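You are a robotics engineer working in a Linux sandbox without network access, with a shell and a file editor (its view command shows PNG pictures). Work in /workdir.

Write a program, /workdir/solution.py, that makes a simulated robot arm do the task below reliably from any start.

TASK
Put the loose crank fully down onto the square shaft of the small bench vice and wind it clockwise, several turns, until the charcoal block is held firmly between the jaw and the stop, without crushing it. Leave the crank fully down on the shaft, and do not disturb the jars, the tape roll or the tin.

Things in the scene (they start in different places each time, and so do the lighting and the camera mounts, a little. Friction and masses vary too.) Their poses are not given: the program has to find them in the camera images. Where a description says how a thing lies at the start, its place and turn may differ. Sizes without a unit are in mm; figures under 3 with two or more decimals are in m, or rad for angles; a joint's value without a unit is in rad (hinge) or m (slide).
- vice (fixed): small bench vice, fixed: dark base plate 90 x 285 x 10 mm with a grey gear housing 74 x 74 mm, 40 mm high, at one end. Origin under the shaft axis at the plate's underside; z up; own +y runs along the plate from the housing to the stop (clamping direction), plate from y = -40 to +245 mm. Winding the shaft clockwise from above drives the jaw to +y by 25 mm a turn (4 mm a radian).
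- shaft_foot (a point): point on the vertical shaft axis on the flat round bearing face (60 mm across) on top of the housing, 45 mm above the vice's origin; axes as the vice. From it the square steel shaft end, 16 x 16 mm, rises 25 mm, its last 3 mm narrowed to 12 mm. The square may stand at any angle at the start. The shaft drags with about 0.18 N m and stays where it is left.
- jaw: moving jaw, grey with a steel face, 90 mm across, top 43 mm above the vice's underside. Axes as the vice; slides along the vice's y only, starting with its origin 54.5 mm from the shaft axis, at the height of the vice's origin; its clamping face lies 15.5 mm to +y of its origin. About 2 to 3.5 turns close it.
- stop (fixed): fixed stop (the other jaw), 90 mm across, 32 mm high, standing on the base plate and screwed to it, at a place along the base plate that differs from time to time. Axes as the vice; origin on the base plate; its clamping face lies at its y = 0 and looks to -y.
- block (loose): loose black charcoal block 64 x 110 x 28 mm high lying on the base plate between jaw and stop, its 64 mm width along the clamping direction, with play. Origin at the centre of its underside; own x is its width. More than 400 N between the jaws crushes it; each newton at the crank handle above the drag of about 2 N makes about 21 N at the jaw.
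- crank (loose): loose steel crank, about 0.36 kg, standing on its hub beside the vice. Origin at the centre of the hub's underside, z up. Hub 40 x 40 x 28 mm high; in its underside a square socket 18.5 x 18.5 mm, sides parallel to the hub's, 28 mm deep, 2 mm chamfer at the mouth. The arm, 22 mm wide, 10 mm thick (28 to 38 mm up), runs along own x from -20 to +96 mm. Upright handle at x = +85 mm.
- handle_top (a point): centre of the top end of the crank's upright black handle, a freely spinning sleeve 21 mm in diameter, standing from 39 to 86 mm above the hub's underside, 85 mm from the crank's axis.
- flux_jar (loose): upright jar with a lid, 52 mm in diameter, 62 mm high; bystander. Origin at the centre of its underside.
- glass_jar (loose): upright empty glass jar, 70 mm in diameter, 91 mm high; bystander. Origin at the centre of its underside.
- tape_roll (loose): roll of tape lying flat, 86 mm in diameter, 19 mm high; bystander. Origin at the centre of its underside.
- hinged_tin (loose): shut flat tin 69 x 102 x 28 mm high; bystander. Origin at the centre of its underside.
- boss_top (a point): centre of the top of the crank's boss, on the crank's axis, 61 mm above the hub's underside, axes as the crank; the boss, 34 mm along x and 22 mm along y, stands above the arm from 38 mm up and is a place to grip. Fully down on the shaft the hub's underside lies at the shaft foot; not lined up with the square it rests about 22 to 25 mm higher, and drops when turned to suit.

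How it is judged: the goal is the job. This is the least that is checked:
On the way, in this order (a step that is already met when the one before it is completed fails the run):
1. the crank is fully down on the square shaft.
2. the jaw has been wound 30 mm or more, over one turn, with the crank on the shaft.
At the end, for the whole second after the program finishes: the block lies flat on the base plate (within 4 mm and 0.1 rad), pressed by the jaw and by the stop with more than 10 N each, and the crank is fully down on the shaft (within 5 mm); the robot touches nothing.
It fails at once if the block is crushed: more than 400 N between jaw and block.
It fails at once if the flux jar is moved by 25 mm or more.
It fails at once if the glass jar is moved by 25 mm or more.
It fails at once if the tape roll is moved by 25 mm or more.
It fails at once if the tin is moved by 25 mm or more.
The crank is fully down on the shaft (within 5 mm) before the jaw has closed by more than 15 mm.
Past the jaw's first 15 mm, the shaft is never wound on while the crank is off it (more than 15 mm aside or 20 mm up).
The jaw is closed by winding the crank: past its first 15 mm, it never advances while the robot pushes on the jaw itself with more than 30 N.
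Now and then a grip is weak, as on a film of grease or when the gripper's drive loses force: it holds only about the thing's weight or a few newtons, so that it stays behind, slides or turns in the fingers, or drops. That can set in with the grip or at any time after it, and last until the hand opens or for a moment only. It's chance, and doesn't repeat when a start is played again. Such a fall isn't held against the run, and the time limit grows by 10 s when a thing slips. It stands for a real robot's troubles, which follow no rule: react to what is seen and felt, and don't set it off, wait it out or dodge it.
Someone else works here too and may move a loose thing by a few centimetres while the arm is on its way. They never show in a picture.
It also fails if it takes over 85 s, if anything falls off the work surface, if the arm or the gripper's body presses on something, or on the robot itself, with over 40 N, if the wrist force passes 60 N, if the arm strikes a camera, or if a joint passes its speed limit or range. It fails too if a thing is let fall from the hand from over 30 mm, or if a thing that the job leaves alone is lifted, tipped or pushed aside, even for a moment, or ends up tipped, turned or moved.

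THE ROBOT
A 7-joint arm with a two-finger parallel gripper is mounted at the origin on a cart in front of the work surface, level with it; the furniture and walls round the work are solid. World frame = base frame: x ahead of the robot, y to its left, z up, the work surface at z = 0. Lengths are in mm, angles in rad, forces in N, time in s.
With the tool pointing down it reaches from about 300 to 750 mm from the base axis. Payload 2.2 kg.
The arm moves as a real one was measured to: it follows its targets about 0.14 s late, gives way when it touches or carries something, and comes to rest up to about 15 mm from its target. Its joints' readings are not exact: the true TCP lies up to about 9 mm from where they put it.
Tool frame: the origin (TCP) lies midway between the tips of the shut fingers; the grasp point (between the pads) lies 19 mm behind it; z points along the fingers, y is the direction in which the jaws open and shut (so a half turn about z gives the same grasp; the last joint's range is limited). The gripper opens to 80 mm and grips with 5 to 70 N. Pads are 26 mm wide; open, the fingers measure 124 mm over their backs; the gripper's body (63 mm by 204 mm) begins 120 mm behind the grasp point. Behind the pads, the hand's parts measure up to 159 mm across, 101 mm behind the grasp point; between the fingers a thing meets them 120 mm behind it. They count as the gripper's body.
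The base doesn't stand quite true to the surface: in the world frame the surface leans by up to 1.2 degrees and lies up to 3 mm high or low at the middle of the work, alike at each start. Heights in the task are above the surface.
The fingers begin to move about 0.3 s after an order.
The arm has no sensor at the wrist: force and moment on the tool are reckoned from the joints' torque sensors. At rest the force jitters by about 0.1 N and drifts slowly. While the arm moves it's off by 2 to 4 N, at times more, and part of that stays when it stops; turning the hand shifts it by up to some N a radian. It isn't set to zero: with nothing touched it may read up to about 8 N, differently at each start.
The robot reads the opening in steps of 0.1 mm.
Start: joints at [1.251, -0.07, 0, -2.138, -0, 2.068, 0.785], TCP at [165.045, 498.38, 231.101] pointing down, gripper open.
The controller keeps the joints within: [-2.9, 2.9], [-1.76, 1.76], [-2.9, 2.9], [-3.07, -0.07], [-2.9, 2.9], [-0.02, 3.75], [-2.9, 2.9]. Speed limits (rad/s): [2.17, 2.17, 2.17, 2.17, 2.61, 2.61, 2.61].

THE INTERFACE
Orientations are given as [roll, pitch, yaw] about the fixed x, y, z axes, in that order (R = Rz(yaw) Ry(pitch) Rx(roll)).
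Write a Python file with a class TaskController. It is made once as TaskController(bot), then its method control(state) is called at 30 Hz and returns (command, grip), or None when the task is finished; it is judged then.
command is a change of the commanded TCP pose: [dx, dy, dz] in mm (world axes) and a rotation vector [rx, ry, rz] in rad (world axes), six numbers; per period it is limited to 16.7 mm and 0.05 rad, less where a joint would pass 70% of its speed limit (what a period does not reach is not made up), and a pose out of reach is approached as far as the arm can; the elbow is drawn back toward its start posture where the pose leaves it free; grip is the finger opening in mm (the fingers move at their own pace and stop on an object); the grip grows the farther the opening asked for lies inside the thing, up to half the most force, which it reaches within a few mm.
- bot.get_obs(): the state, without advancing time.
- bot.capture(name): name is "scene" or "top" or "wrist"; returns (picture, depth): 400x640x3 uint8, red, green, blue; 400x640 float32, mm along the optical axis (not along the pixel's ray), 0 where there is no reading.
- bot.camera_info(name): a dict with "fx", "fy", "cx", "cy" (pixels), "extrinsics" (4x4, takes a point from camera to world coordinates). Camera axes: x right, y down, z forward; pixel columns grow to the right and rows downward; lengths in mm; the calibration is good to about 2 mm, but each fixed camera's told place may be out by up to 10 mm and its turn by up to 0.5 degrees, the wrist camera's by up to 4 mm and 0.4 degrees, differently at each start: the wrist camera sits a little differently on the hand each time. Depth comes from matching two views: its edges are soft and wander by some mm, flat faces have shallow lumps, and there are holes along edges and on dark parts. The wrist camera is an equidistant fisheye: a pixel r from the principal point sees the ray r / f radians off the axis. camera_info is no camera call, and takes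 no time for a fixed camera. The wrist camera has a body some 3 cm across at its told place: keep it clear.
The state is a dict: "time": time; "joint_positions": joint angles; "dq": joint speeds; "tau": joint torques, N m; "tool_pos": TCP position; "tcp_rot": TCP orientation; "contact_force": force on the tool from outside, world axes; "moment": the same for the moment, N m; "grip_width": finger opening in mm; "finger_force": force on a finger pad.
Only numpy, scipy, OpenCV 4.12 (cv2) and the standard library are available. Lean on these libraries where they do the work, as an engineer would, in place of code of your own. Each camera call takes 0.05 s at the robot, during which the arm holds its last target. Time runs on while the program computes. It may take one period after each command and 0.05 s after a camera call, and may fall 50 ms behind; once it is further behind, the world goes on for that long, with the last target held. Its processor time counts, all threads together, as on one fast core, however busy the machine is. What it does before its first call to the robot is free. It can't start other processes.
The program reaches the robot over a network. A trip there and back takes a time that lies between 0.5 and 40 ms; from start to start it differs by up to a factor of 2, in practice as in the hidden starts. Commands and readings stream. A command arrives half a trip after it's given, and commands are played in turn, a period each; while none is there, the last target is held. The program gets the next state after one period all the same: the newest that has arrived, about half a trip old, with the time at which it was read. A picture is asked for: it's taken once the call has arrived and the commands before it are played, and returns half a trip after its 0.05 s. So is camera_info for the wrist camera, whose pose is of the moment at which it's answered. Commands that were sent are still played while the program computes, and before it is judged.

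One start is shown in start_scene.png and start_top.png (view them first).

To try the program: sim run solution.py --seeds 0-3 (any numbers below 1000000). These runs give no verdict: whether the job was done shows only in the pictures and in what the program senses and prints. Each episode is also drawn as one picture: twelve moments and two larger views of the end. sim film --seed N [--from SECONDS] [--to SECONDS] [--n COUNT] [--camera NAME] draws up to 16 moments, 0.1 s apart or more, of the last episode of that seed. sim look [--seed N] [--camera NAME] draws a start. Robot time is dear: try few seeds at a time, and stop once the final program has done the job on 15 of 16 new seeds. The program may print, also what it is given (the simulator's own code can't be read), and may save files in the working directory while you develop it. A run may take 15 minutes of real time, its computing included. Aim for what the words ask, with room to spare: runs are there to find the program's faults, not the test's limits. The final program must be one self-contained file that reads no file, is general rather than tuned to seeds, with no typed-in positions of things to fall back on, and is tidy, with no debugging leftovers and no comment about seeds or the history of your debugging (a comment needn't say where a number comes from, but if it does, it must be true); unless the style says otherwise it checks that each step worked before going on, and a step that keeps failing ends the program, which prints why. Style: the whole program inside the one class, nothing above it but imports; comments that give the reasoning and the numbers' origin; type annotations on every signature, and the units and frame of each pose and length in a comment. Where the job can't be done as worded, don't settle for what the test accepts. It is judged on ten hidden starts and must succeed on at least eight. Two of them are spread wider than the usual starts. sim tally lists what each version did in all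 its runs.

View /workdir/start_scene.png

View /workdir/start_top.png

```bash
cd /workdir; ls -la; sim --help; sim run --help; sim film --help; sim look --help; nproc; python3 -V
```

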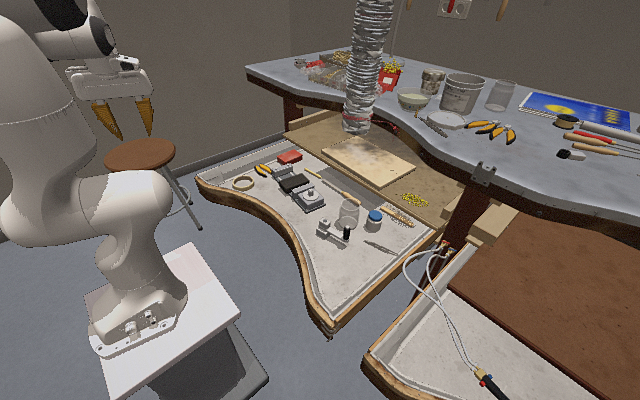

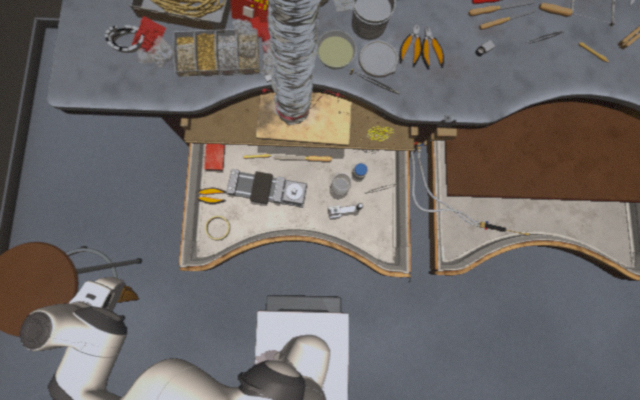

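```text
total 860
drwxr-xr-x  3 agent agent   4096 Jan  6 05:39 .
drwxr-xr-x 23 root  root    4096 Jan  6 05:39 ..
drwxr-xr-x  2 agent agent   4096 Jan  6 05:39 pics
-rw-r--r--  1 agent agent 473849 Jan  1  1970 start_scene.png
-rw-r--r--  1 agent agent 390928 Jan  1  1970 start_top.png
usage: sim [-h] {run,look,film,tally} ...

positional arguments:
  {run,look,film,tally}

options:
  -h, --help            show this help message and exit
usage: sim run [-h] [--seeds SEEDS] [--film] program

positional arguments:
  program

options:
  -h, --help     show this help message and exit
  --seeds SEEDS
  --film
usage: sim film [-h] [--seed SEED] [--from START] [--to STOP] [--n N]
                [--camera CAMERA]

options:
  -h, --help       show this help message and exit
  --seed SEED
  --from START
  --to STOP
  --n N
  --camera CAMERA
usage: sim look [-h] [--seed SEED] [--camera CAMERA]

options:
  -h, --help       show this help message and exit
  --seed SEED
  --camera CAMERA
4
Python 3.13.15
```

```bash
cd /workdir; mkdir -p dev data; cat > dev/cap.py <<'E'
import numpy as np, pickle, time, os
class TaskController:
    def __init__(s,bot):
        s.bot=bot
    def control(s,st):
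        d={'st':st}
        for n in ['scene','top','wrist']:
            d[n]=(s.bot.capture(n),s.bot.camera_info(n))
        k=len([f for f in os.listdir('data') if f.startswith('start')])
        pickle.dump(d,open(f'data/start{k}.pkl','wb'))
        print(k,st)
        for n in ['scene','top','wrist']: print(n,d[n][1])
        return None
E
sim run dev/cap.py --seeds 0-0; ls pics data; sim tally; sim look --seed 1 --camera top; sim look --seed 0 --camera wrist
```

```text
seed 0: ran (1.47 s)
  peaks (forces smoothed over 0.04 s; joint_speed as a share of its limit): {'wrist_N': 0.03, 'joint_speed': 0.0}
  printed:
    0 {'time': 0.0, 'joint_positions': array([ 1.25099527e+00, -6.94371628e-02, -1.04524009e-03, -2.13749533e+00,
           -1.29828566e-07,  2.06789719e+00,  7.85009080e-01]), 'dq': array([-0.00263353, -0.00098147, -0.00207652, -0.00032975,  0.00138608,
            0.00407144,  0.00010189]), 'tau': array([  0.76795177, -28.39887372,   0.79189562,  22.87189938,
             0.82745604,   2.16288367,  -0.09404076]), 'tool_pos': array([165.61612565, 498.37760217, 230.98089951]), 'tcp_rot': array([-3.14152025e+00,  1.61014835e-04,  1.24994354e+00]), 'contact_force': array([ 1.58864783,  0.99788654, -1.54033831]), 'moment': array([ 0.12750053, -0.33613226, -0.08638122]), 'finger_force': 0.0, 'grip_width': 80.497}
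    scene {'fx': 269.75931407319445, 'fy': 269.75931407319445, 'cx': 316.59608365213313, 'cy': 201.61680002460693, 'extrinsics': array([[ 7.35938837e-01, -4.53439459e-01,  5.02778963e-01,
             5.19043946e+01],
           [-6.76509485e-01, -4.62875139e-01,  5.72784011e-01,
            -5.56573889e+02],
           [-2.69989895e-02, -7.61668736e-01, -6.47403886e-01,
             6.82341725e+02],
           [ 0.00000000e+00,  0.00000000e+00,  0.00000000e+00,
             1.00000000e+00]])}
    top {'fx': 385.81310953760806, 'fy': 385.81310953760806, 'cx': 316.0061448651468, 'cy': 198.44789039085413, 'extrinsics': array([[-2.31540435e-04, -9.84655277e-01,  1.74510549e-01,
             3.16789899e+02],
           [-9.99962030e-01, -1.29222285e-03, -8.61796434e-03,
             1.58559654e+01],
           [ 8.71123058e-03, -1.74505919e-01, -9.84617590e-01,
             1.37711707e+03],
           [ 0.00000000e+00,  0.00000000e+00,  0.00000000e+00,
             1.00000000e+00]])}
    wrist {'fx': 351.3364280189145, 'fy': 351.3364280189145, 'cx': 319.8195235754377, 'cy': 193.31146905577424, 'extrinsics': array([[ 9.48685745e-01, -3.06692916e-01, -7.70377364e-02,
             1.76055721e+02],
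           [-3.16220149e-01, -9.19779490e-01, -2.32401609e-01,
             5.72060146e+02],
           [ 4.18197148e-04,  2.44836978e-01, -9.69564170e-01,
             4.16517345e+02],
           [ 0.00000000e+00,  0.00000000e+00,  0.00000000e+00,
             1.00000000e+00]])}
1 run
data:
start0.pkl

pics:
version 1, dev/cap.py: 1 runs, on seeds 0; peak wrist force 0 N, highest fall 0 mm, largest shift of a thing to be left alone 0 mm
The program as it stands hasn't run.
picture: /workdir/pics/look_1.png
picture: /workdir/pics/look_2.png
```

```bash
cd /workdir; sim run dev/cap.py --seeds 1-7 | grep -v '^   ' ; cat > dev/v.py <<'E'
import pickle,cv2,numpy as np
ims=[]
for k in range(8):
    d=pickle.load(open(f'data/start{k}.pkl','rb'))
    im=d['top'][0][0][110:290,160:440]
    ims.append(cv2.resize(im,None,fx=2.5,fy=2.5,interpolation=cv2.INTER_CUBIC)[...,::-1])
cv2.imwrite('pics/a.png',np.vstack([np.hstack(ims[i:i+2]) for i in range(0,8,2)]))
E
python3 dev/v.py; ls data pics
```

View /workdir/pics/a.png

View /workdir/pics/look_2.png

```text
seed 1: ran (1.46 s)
  peaks (forces smoothed over 0.04 s; joint_speed as a share of its limit): {'wrist_N': 0.03, 'joint_speed': 0.0}
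  printed:
seed 2: ran (1.47 s)
  peaks (forces smoothed over 0.04 s; joint_speed as a share of its limit): {'wrist_N': 0.03, 'joint_speed': 0.0}
  printed:
seed 3: ran (1.47 s)
  peaks (forces smoothed over 0.04 s; joint_speed as a share of its limit): {'wrist_N': 0.03, 'joint_speed': 0.0}
  printed:
seed 4: ran (1.46 s)
  peaks (forces smoothed over 0.04 s; joint_speed as a share of its limit): {'wrist_N': 0.03, 'joint_speed': 0.0}
  printed:
seed 5: ran (1.47 s)
  peaks (forces smoothed over 0.04 s; joint_speed as a share of its limit): {'wrist_N': 0.03, 'joint_speed': 0.0}
  printed:
seed 6: ran (1.46 s)
  peaks (forces smoothed over 0.04 s; joint_speed as a share of its limit): {'wrist_N': 0.03, 'joint_speed': 0.0}
  printed:
seed 7: ran (1.47 s)
  peaks (forces smoothed over 0.04 s; joint_speed as a share of its limit): {'wrist_N': 0.03, 'joint_speed': 0.0}
  printed:
7 run
data:
start0.pkl
start1.pkl
start2.pkl
start3.pkl
start4.pkl
start5.pkl
start6.pkl
start7.pkl

pics:
a.png
look_1.png
look_2.png
```

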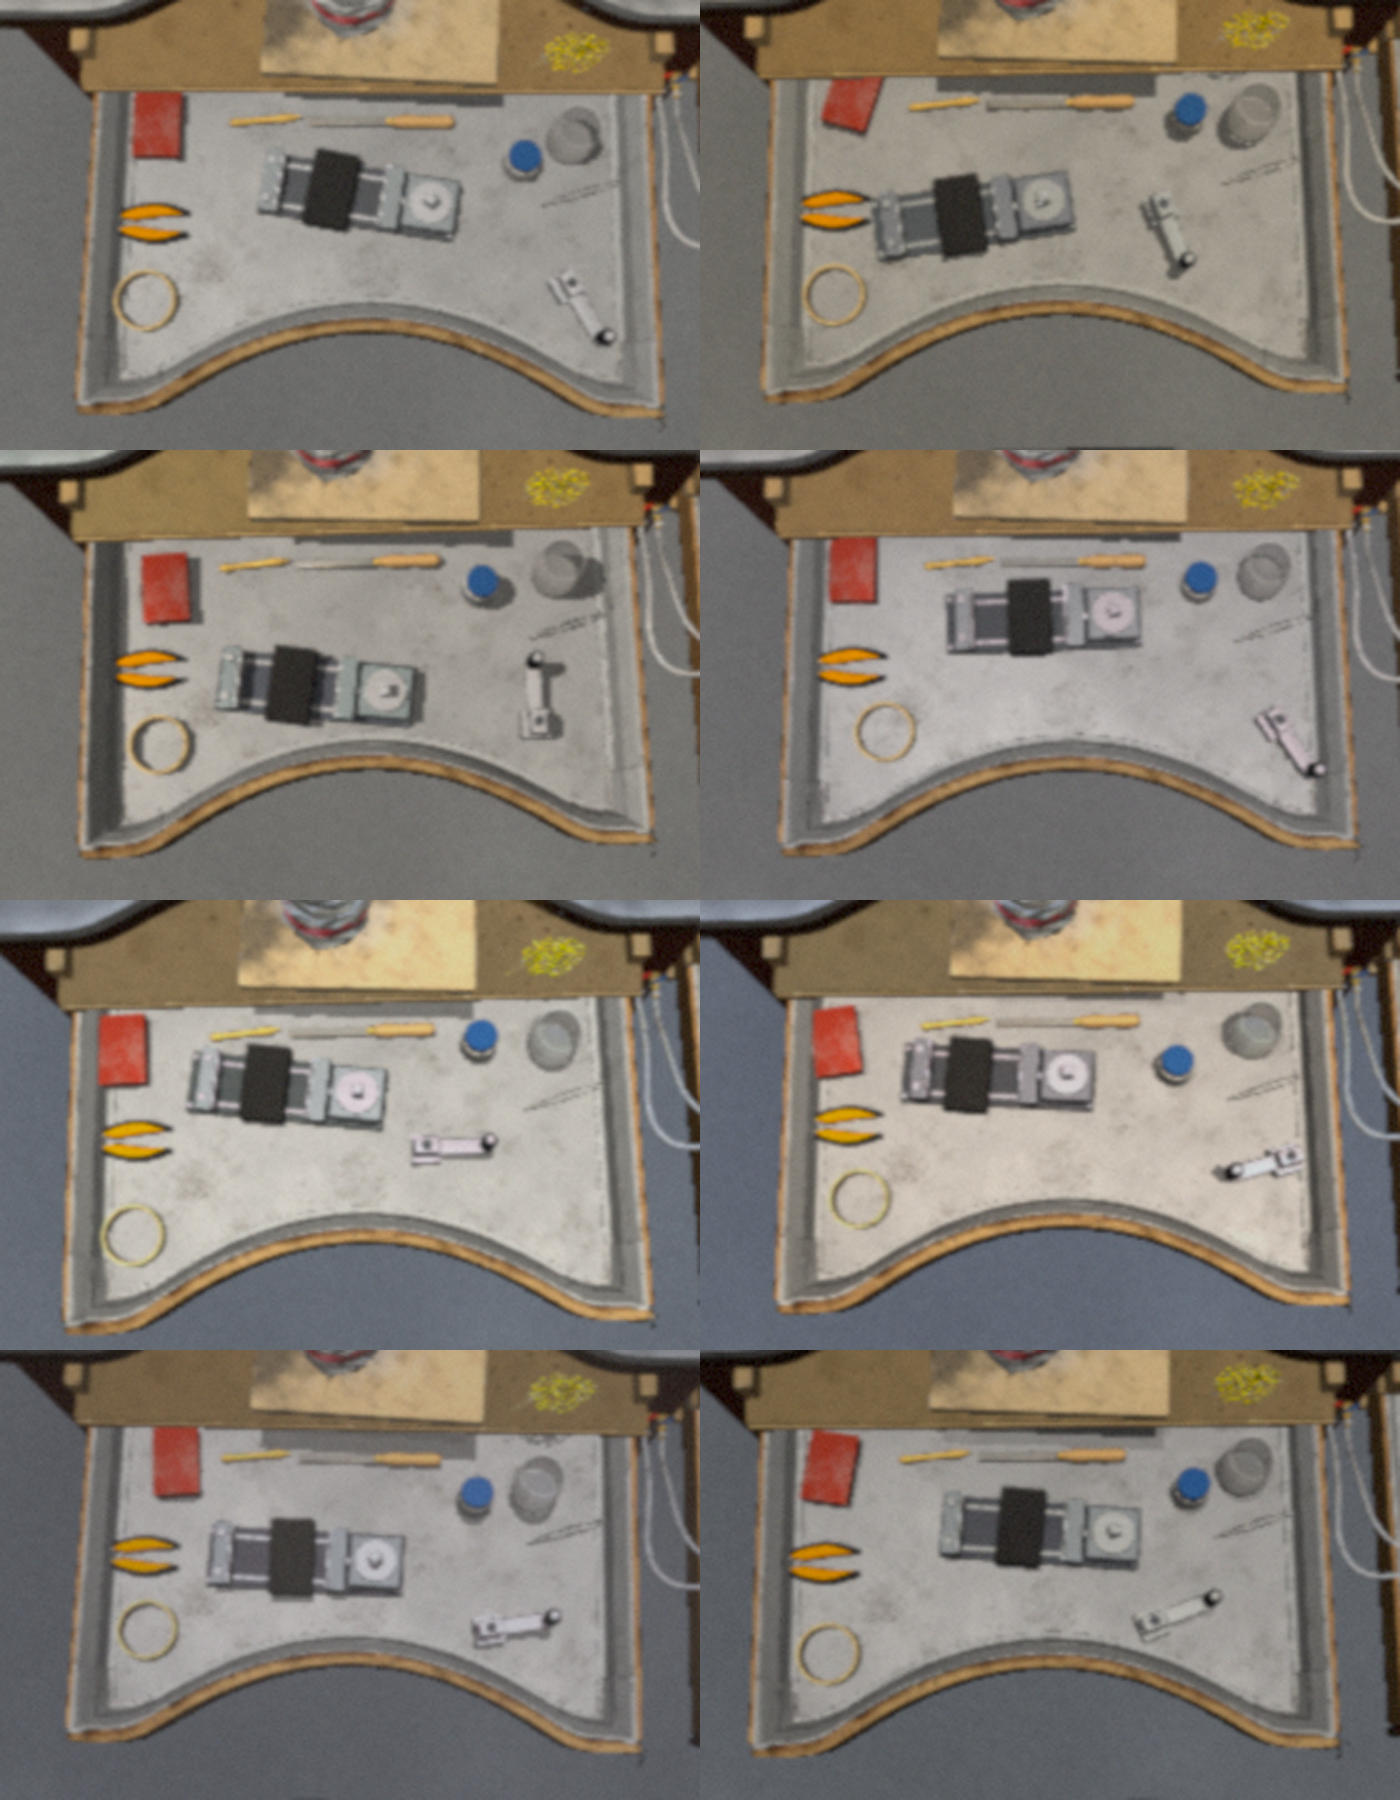

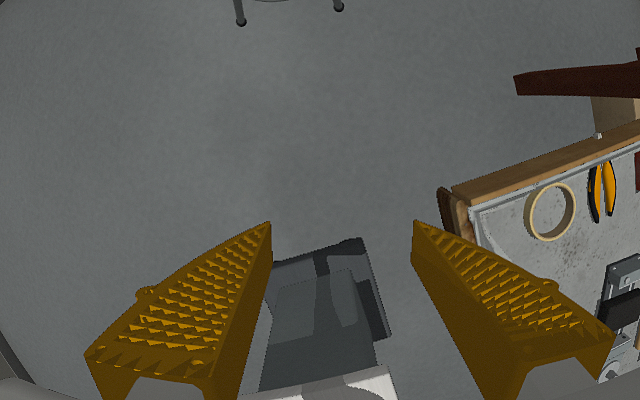

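```bash
cd /workdir; cat > dev/u.py <<'E'
import pickle,cv2,numpy as np
def cloud(dep,info,fish=False):
    v,u=np.mgrid[:400,:640]
    x=(u-info['cx'])/info['fx'];y=(v-info['cy'])/info['fy']
    if fish:
        r=np.hypot(x,y)+1e-9;k=np.tan(np.minimum(r,1.5))/r;x=x*k;y=y*k
    P=np.stack([x*dep,y*dep,dep],-1);E=info['extrinsics']
    return P@E[:3,:3].T+E[:3,3]
def hm(P,ok,x0,x1,y0,y1,res):
    H=np.full((int((x1-x0)/res),int((y1-y0)/res)),-99.)
    p=P[ok];i=((x1-p[:,0])/res).astype(int);j=((y1-p[:,1])/res).astype(int)
    m=(i>=0)&(i<H.shape[0])&(j>=0)&(j<H.shape[1])
    np.maximum.at(H,(i[m],j[m]),p[m,2]);return H
def col(H,lo,hi):
    c=cv2.applyColorMap(np.clip((H-lo)/(hi-lo)*255,0,255).astype(np.uint8),cv2.COLORMAP_TURBO);c[H<=-99]=0;return c
E
cat > dev/v.py <<'E'
from u import *
ims=[]
for k in [0,5]:
    d=pickle.load(open(f'data/start{k}.pkl','rb'))
    for n,sl in [('top',np.s_[110:290,160:440]),('scene',np.s_[120:300,180:460])]:
        (im,dep),info=d[n];P=cloud(dep,info);Z=np.where(dep>0,P[...,2],-99)
        ims.append(cv2.resize(col(Z[sl],-20,110),None,fx=2.5,fy=2.5,interpolation=cv2.INTER_NEAREST))
for n in ['top','scene']:
    (im,dep),info=d[n];P=cloud(dep,info)
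    ims.append(cv2.resize(col(hm(P,(dep>0)&(P[...,2]>-60),200,1100,-700,700,10),-20,500),None,fx=5,fy=5,interpolation=cv2.INTER_NEAREST))
cv2.imwrite('pics/a.png',np.vstack([np.hstack(ims[i:i+2]) for i in range(0,6,2)]))
(im,dep),info=d['top'];P=cloud(dep,info)
np.set_printoptions(linewidth=200,precision=0,suppress=True)
print(hm(P,(dep>0)&(P[...,2]>-60),260,900,-440,480,40))
(im,dep),info=d['scene'];P=cloud(dep,info)
print(hm(P,(dep>0)&(P[...,2]>-60),260,900,-440,480,40))
E
python3 dev/v.py
```

View /workdir/pics/a.png

```text
[[339. 344. 354. 357. 352. 353. 363. 367. 359. 648. -99. -99. 370. 356. 357. 354. 325. 327. 325. 325. 327. 329. 328.]
 [312. 314. 337. 339. 337. 336. 313. 313. 328. 704. -99. -99. 699. 312. 314. 314. 316. 316. 317. 316. 317. 316. 315.]
 [313. 314. 313. 312. 312. 313. 310. 307. 108. 754. 764. 762. 758. 112. 299. 311. 312. 314. 316. 315. 313. 316. 316.]
 [311. 311. 312. 310. 313. 297.  91. 108. 109. 715. 785. 789. 715. 110. 111. 109.  92. 315. 315. 315. 318. 320. 323.]
 [-99.  84.  84.  83.  83.  84.  87.  91.  92.  98. 464. 457. 103. 111. 108. 105.  91.  90.  88.  87.  89. 320. 312.]
 [-21.  44.  30.  23.  -4.  24.  36.  25.  25.  -3.  18.   5.  10.  13.   4.  17.  -0.  68.  68.  65.  58.  46. -99.]
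 [-99.  49.  24.  20.  -4.  28.  35.  34.  30.  32.  40.  50.  38.  -1.  35.  62.  44.  67.  67.  51.  52.  46. -99.]
 [-99.  51.  38.  -6.  -5.  31.  38.  35.  33.  36.  38.  55.  41.  -2.  29.  61.  38.  -3.  -0.  -1.  53.  40. -99.]
 [-99.  47.  36.   6.   1.  -7.  16.  32.  33.  29.  39.  34.  24.  -3.  -0.  -2.   0.  -3.  -2.  -2.  57.   7. -99.]
 [-99.  50.  33.   6.   5.  -4.  -3.  -4.  -4.  -4.  -2.  -3.  -2.  -1.  -3.  -0.   6.  -2.   4.  42.  54.  43. -99.]
 [-99.  48.  28.   4.   2.  -5.  -3.  -3.  -5.  -7.   2.   0.  -4.   0.   4.   0.   5.  68.  49.  56.  52.  44. -99.]
 [-99.  47.  34.   1.   5.  -1.  -2.  -2.   5.  35.  38.  33.  28.  27.   7.  -0.  27.  81.  15.   4.  55.  45. -99.]
 [-99.  51.  31.   2.   7.   8.  44.  50.  48.  51.  49.  49.  54.  55.  54.  50.  26.  -0.  -1.   2.  56.  43. -99.]
 [-99.  52.  29.   3.  40.  52.  50.  46.  20. -99. -99. -99. -99. -99.  50.  53.  52.  45.  30.  -1.  54.  30. -99.]
 [  1.  49.  47.  46.  52.  48. -99. -99. -99. -99. -99. -99. -99. -99. -99. -99.  46.  53.  52.  51.  58.  42. -99.]
 [347.  49.  49.  46. -99. -99. -99. -99. -99. -99. -99. -99. -99. -99. -99. -99. -99. -99.  48.  55.  55.  36. -99.]]
[[347. 358. 358. 360. 362. 368. 426. 373. 123. 395. 409. 319. 368. 370. 369. 331. 331. 331. 331. 334. 335. 334. 324.]
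 [318. 339. 349. 345. 344. 343. 319. 447. 594. 114. 359. 616. 318. 319. 318. 320. 328. 329. 330. 321. 322. 323. 325.]
 [316. 314. 315. 315. 317. 315. 317. 315. 444. 603. 222. 647. 647. 116. 115. 318. 322. 321. 322. 322. 322. 323. 325.]
 [315. 316. 315. 315. 315. 314.  99. 111. 112. 646. 647. 647. 555. 115. 115. 114. 302. 321. 321. 323. 323. 335. 337.]
 [303. 257.  89.  91.  92.  93.  89. 101. 103. 106. 446. 116. 117. 115. 115. 113.  96.  96.  99.  98.  99. 293.  21.]
 [-99.  49.  34.  29.  10.  39.  40.  38.  38.  38.  36.  21.  20.  19.  28.  50.  11.  88.  89.  89.  65.  60.  44.]
 [-99.  48.  31.  28.  17.  43.  41.  39.  42.  45.  46.  59.  44.  11.  67.  68.  42.  86.  91.  74.  65.  62.  46.]
 [-99.  51.  35.   1.   9.  45.  45.  41.  41.  45.  47.  64.  46.   4.  59.  69.   5.  12.  10.  11.  67.  77.  71.]
 [ 38.  53.  32.  13.   8.   0.  35.  40.  41.  38.  42.  42.  44.   4.   5.   7.   6.   8.  15.  14.  66.  85.  47.]
 [ 37.  53.  37.  12.  13.  -1.   1.   2.   4.   3.   5.   5.   7.   6.   5.  12.  29.  20.  58.  65.  64.  61.  58.]
 [ 37.  53.  39.  11.  14.   2.   1.   3.   5.   7.   7.   6.   6.   4.   7.   9.  78.  92.  65.  70.  66.  61. -99.]
 [ 35.  54.  39.  10.  15.   2.  10.  13.  24.  34.  44.  46.  42.  32.  17.   5.   8.  76.   7.   9.  66.  63. -54.]
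 [ 35.  54.  35.  16.  17.  13.  43.  55.  58.  58.  59.  58.  61.  59.  59.  59.  35.   8.   6.   9.  67.  62. -99.]
 [ 37.  53.  42.  26.  49.  58.  58.  55.  54. -99. -99. -99. -99.  54.  59.  61.  61.  62.  35.  12.  68.  62. -99.]
 [-99.  57.  56.  56.  56.  58.  37. -99. -99. -99. -99. -99. -99. -99. -99. -99.  59.  62.  64.  61.  67.  64. -99.]
 [372.  58.  57.  56.  53. -99. -99. -99. -99. -99. -99. -99. -99. -99. -99. -99. -99. -99.  59.  62.  68.  55. -99.]]
```

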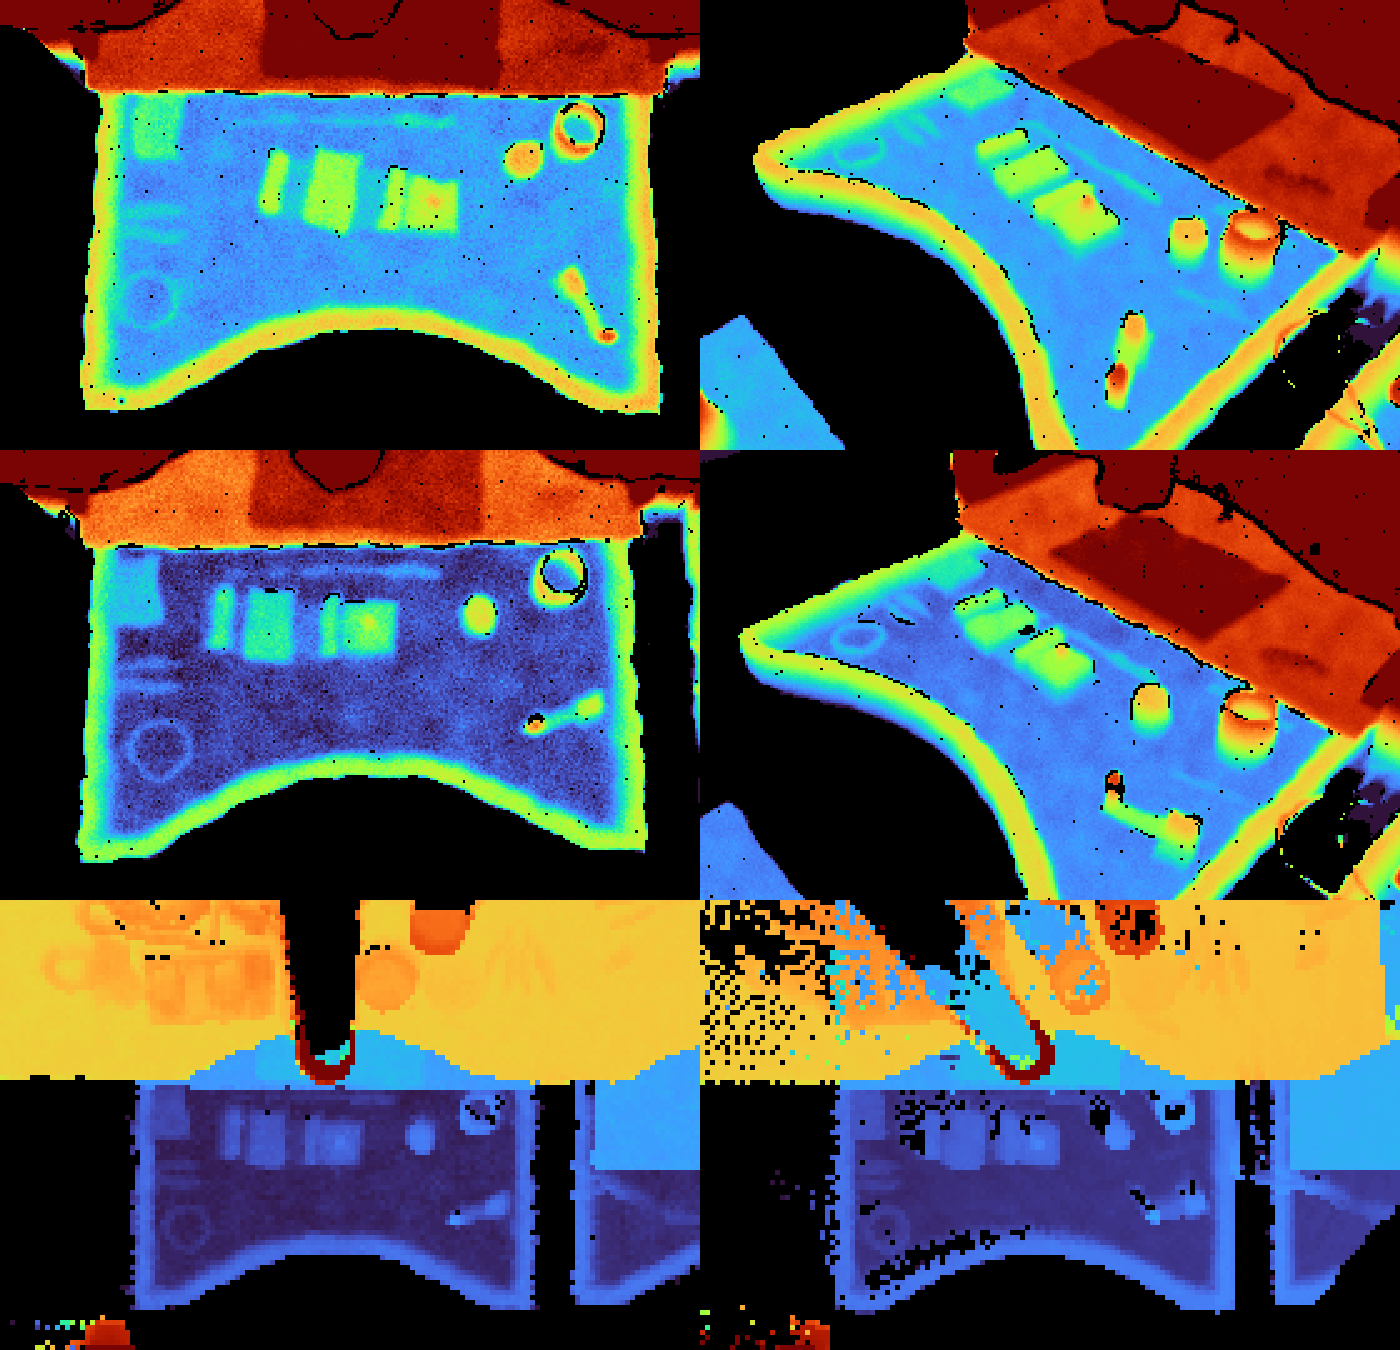

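```bash
cd /workdir; cat > dev/v.py <<'E'
from u import *
np.set_printoptions(linewidth=200,precision=0,suppress=True)
for k in [0,2,5]:
  d=pickle.load(open(f'data/start{k}.pkl','rb'))
  for n in ['top','scene']:
    (im,dep),info=d[n];P=cloud(dep,info)[dep>0]
    P=P[(P[:,0]>600)&(P[:,0]<900)&(abs(P[:,1])<300)]
    print(k,n)
    for z in range(70,760,50):
        q=P[(P[:,2]>z)&(P[:,2]<z+50)&(P[:,0]>690)&(abs(P[:,1])<200)]
        if len(q)>5:
            q=q[np.argsort(q[:,0])[:5]];print(z,q.mean(0),end='|')
    print()
im=d['scene'][0][0]
cv2.imwrite('pics/a.png',cv2.resize(im[:300,180:500,::-1],None,fx=4,fy=4,interpolation=cv2.INTER_CUBIC))
E
python3 dev/v.py
```

View /workdir/pics/a.png

```text
0 top
70 [728. -41.  92.]|120 [ 735. -119.  124.]|170 [771.  63. 208.]|220 [752.  49. 267.]|270 [746.  43. 306.]|320 [748.  42. 324.]|370 [747.  52. 418.]|420 [744.  45. 446.]|470 [747.  44. 479.]|520 [747.  42. 542.]|570 [747.  44. 582.]|620 [750.  43. 666.]|670 [747.  42. 691.]|720 [757.  37. 722.]|
0 scene
70 [ 720. -121.   92.]|120 [733. -94. 121.]|220 [747.  57. 258.]|270 [740.  49. 307.]|320 [741.  42. 324.]|370 [744.  41. 416.]|420 [739.  40. 437.]|470 [741.  44. 476.]|520 [745.  34. 533.]|570 [744.  41. 587.]|620 [750.  23. 621.]|
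2 top
70 [ 730. -172.   99.]|120 [ 737. -110.  121.]|170 [779.  39. 206.]|220 [751.  63. 260.]|270 [749.  56. 312.]|320 [749.  52. 328.]|370 [749.  51. 414.]|420 [745.  52. 445.]|470 [748.  48. 479.]|520 [749.  44. 540.]|570 [749.  46. 572.]|620 [752.  33. 653.]|670 [753.  53. 691.]|720 [757.  51. 725.]|
2 scene
70 [714. -77.  92.]|220 [739.  50. 253.]|270 [733.  55. 305.]|320 [734.  57. 325.]|370 [735.  53. 417.]|420 [733.  53. 433.]|470 [736.  51. 483.]|520 [735.  47. 540.]|570 [736.  49. 575.]|620 [741.  42. 625.]|
5 top
70 [721. -82.  80.]|120 [777.  56. 142.]|170 [757.  53. 213.]|220 [746.  52. 260.]|270 [742.  52. 293.]|320 [746.  56. 359.]|370 [738.  47. 415.]|420 [736.  45. 440.]|470 [743.  49. 472.]|520 [744.  34. 558.]|570 [744.  33. 576.]|620 [747.  44. 655.]|670 [747.  50. 679.]|720 [757.  46. 738.]|
5 scene
70 [720.   5.  88.]|170 [795. 106. 208.]|220 [745.  59. 252.]|270 [741.  49. 297.]|320 [744.  61. 324.]|370 [740.  52. 416.]|420 [738.  47. 435.]|470 [745.  51. 497.]|520 [744.  50. 546.]|570 [744.  48. 584.]|620 [747.  45. 635.]|
```

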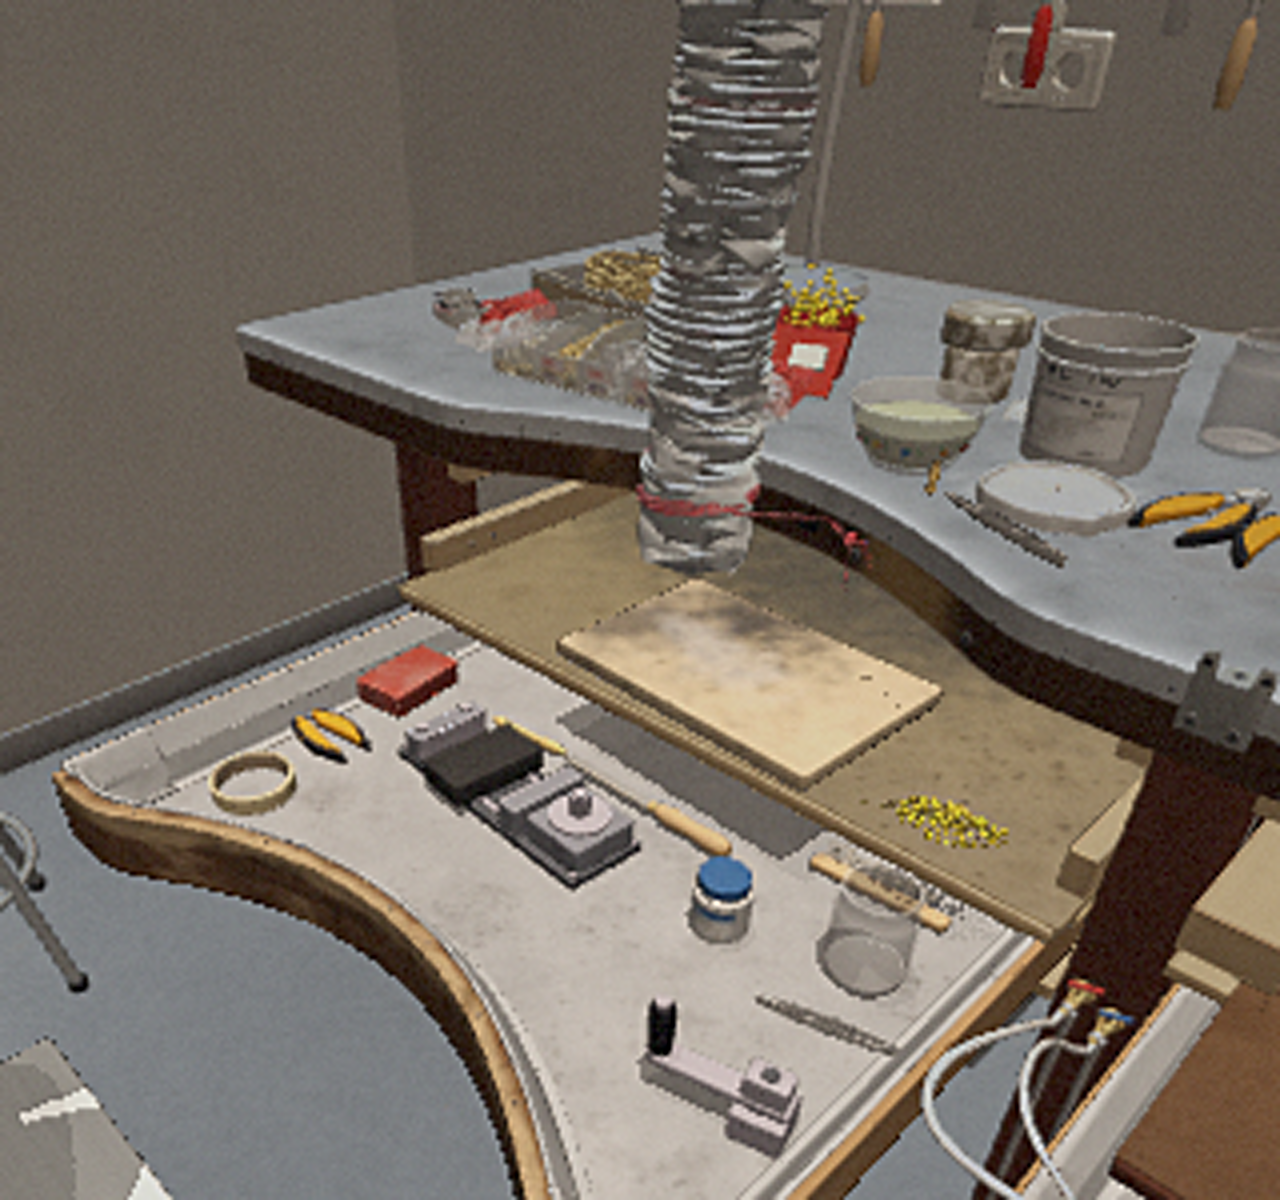

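```bash
cd /workdir; cat > dev/coarse.py <<'E'
from u import *
import time
from scipy import ndimage
RES=4.;X0,Y0=240.,-480.;SH=(130,240)
def floor(P):
    p=P[(P[:,0]>400)&(P[:,0]<700)&(abs(P[:,1])<300)&(abs(P[:,2])<30)][::3]
    A=np.c_[p[:,:2],np.ones(len(p))];c=np.array([0,0,np.median(p[:,2])])
    for t in (12,7,4,4):
        m=abs(A@c-p[:,2])<t;c=np.linalg.lstsq(A[m],p[m,2],rcond=None)[0]
    return c
def hmap(im,dep,info):
    P=cloud(dep,info)[dep>0];g=im.max(2)[dep>0]
    c=floor(P);h=P[:,2]-P[:,:2]@c[:2]-c[2]
    i=np.round((P[:,0]-X0)/RES).astype(int);j=np.round((P[:,1]-Y0)/RES).astype(int)
    m=(i>=0)&(i<SH[0])&(j>=0)&(j<SH[1])&(h<160)
    H=np.full(SH,-np.inf,np.float32);np.maximum.at(H,(i[m],j[m]),np.maximum(h[m],-40))
    e=np.isinf(H);H[e]=np.nan
    return H,c
def crank_h(x,y):
    h=np.zeros_like(x)
    h[(abs(x)<=20)&(abs(y)<=20)]=28
    h[(x>=-20)&(x<=96)&(abs(y)<=11)]=38
    h[(abs(x)<=17)&(abs(y)<=11)]=61
    h[np.hypot(x-85,y)<=10.5]=86
    return h
def vice_h(x,y):
    h=np.zeros_like(x)
    h[(abs(x)<=45)&(y>=-40)&(y<=245)]=10
    h[(abs(x)<=37)&(abs(y)<=37)]=40
    h[np.hypot(x,y)<=30]=45
    h[np.hypot(x,y)<=9]=70
    h[(abs(x)<=45)&(y>=46)&(y<=70)]=43
    return h
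def tmpl(f,xr,yr,step,marg):
    x,y=np.meshgrid(np.arange(*xr,1.),np.arange(*yr,1.))
    h=f(x,y);hb=ndimage.gaussian_filter(h,3.5)
    use=ndimage.distance_transform_edt(h==0)<marg
    s=np.s_[step//2::step,step//2::step];u=use[s]
    return np.c_[x[s][u],y[s][u]],hb[s][u]
def match(H,pts,h,cand,angs,cap=15):
    Hp=np.pad(H,70,constant_values=np.nan);W=Hp.shape[1];Hf=Hp.ravel()
    ij=np.argwhere(cand);base=(ij[:,0]+70)*W+ij[:,1]+70
    out=[]
    for a in angs:
        q=np.round(pts@np.array([[np.cos(a),np.sin(a)],[-np.sin(a),np.cos(a)]])/RES).astype(int)
        e=np.abs(Hf[base[:,None]+(q[:,0]*W+q[:,1])]-h.astype(np.float32))
        out.append(np.where(np.isnan(e),cap*.6,np.minimum(e,cap)).mean(1))
    out=np.array(out);a,k=np.unravel_index(out.argmin(),out.shape)
    far=np.hypot(*(ij-ij[k]).T)>8
    return X0+ij[k,0]*RES,Y0+ij[k,1]*RES,round(angs[a],2),out[a,k],out[:,far].min()
if __name__=='__main__':
  ims=[]
  for k in range(8):
    d=pickle.load(open(f'data/start{k}.pkl','rb'))
    for n in ['top','scene']:
        (im,dep),info=d[n];t=time.time()
        H,c=hmap(im,dep,info)
        cand=(H>44)&(H<75);cand[1::2]=0
        r=match(H,*tmpl(crank_h,(-40,116),(-40,40),7,14),cand,np.arange(-np.pi,np.pi,.1))
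        v=match(H,*tmpl(vice_h,(-65,65),(-60,80),9,16),cand,np.arange(-np.pi,np.pi,.1))
        print(k,n,np.round(c,3),round(c@[550,0,1],1),np.round(r,2),np.round(v,2),round(time.time()-t,2))
        if k<3: ims.append(cv2.resize(col(np.nan_to_num(H,nan=-99)[::-1,::-1],-10,100),None,fx=3,fy=3,interpolation=0))
  cv2.imwrite('pics/a.png',np.vstack([np.hstack(ims[i:i+2]) for i in range(0,6,2)]))
E
python3 dev/coarse.py
```

```text
0 top [-4.000e-03 -6.000e-03  8.893e+00] 6.7 [ 472.   -248.     -2.64    5.93    7.75] [ 5.84e+02 -5.60e+01 -4.00e-02  5.11e+00  8.52e+00] 0.2
0 scene [-6.0000e-03  2.0000e-03  1.0009e+01] 6.9 [ 456.   -244.     -2.64    7.12    7.9 ] [ 5.76e+02 -5.20e+01 -2.40e-01  6.74e+00  8.56e+00] 0.21
1 top [ 0.    -0.    -2.636] -2.5 [ 536.   -108.     -2.74    5.88    7.7 ] [5.44e+02 5.60e+01 1.60e-01 4.98e+00 8.55e+00] 0.19
1 scene [-0.002  0.     1.795] 0.6 [ 544.   -120.     -2.74    7.6     7.87] [5.60e+02 4.40e+01 1.60e-01 7.24e+00 8.42e+00] 0.22
2 top [-6.0000e-03 -5.0000e-03  1.0831e+01] 7.8 [ 4.64e+02 -2.16e+02  6.00e-02  5.94e+00  7.63e+00] [ 5.12e+02 -4.00e+00 -1.40e-01  4.49e+00  8.45e+00] 0.2
2 scene [-0.     0.003  2.617] 2.4 [ 4.48e+02 -2.04e+02  6.00e-02  7.05e+00  7.72e+00] [ 4.96e+02  4.00e+00 -1.40e-01  6.75e+00  8.67e+00] 0.21
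3 top [-8.000e-03 -1.300e-02  8.106e+00] 3.9 [ 464.   -272.     -2.54    6.47    8.02] [ 6.16e+02 -4.80e+01  6.00e-02  5.18e+00  8.16e+00] 0.2
3 scene [-0.004 -0.01   0.358] -1.7 [ 464.   -256.     -2.54    7.82    8.2 ] [ 6.16e+02 -3.60e+01  6.00e-02  6.45e+00  8.87e+00] 0.23
4 top [-1.000e-03 -4.000e-03 -5.071e+00] -5.6 [512.   -64.    -1.54   6.03   7.19] [ 6.00e+02  2.80e+01 -1.40e-01  5.12e+00  7.67e+00] 0.22
4 scene [-8.000e-03 -6.000e-03  8.778e+00] 4.6 [520.   -64.    -1.54   6.9    7.67] [ 6.00e+02  2.40e+01 -4.00e-02  7.06e+00  8.11e+00] 0.22
5 top [-0.0000e+00 -5.0000e-03 -1.0356e+01] -10.4 [ 488.   -296.      1.86    6.26    7.88] [ 6.16e+02  2.00e+01 -4.00e-02  5.01e+00  8.05e+00] 0.22
5 scene [-0.006 -0.01   3.634] 0.6 [ 496.   -192.      0.76    7.89    7.9 ] [6.16e+02 2.40e+01 6.00e-02 6.48e+00 7.98e+00] 0.21
6 top [-0.002 -0.008  1.818] 0.8 [ 448.   -164.     -1.34    5.75    7.35] [ 5.44e+02  4.00e+00 -4.00e-02  5.37e+00  8.41e+00] 0.2
6 scene [ 1.0000e-03 -6.0000e-03  1.1159e+01] 11.8 [ 448.   -152.     -1.34    6.72    7.8 ] [ 5.44e+02  4.00e+00 -4.00e-02  6.90e+00  8.48e+00] 0.21
7 top [ 0.009 -0.005 -3.011] 1.9 [ 456.   -116.     -1.14    5.59    7.4 ] [ 5.84e+02 -6.40e+01 -1.40e-01  5.09e+00  7.95e+00] 0.2
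7 scene [-1.000e-03 -3.000e-03  3.598e+00] 2.9 [ 448.   -116.     -1.24    7.61    7.81] [ 5.76e+02 -6.00e+01 -1.40e-01  6.40e+00  8.19e+00] 0.22
```

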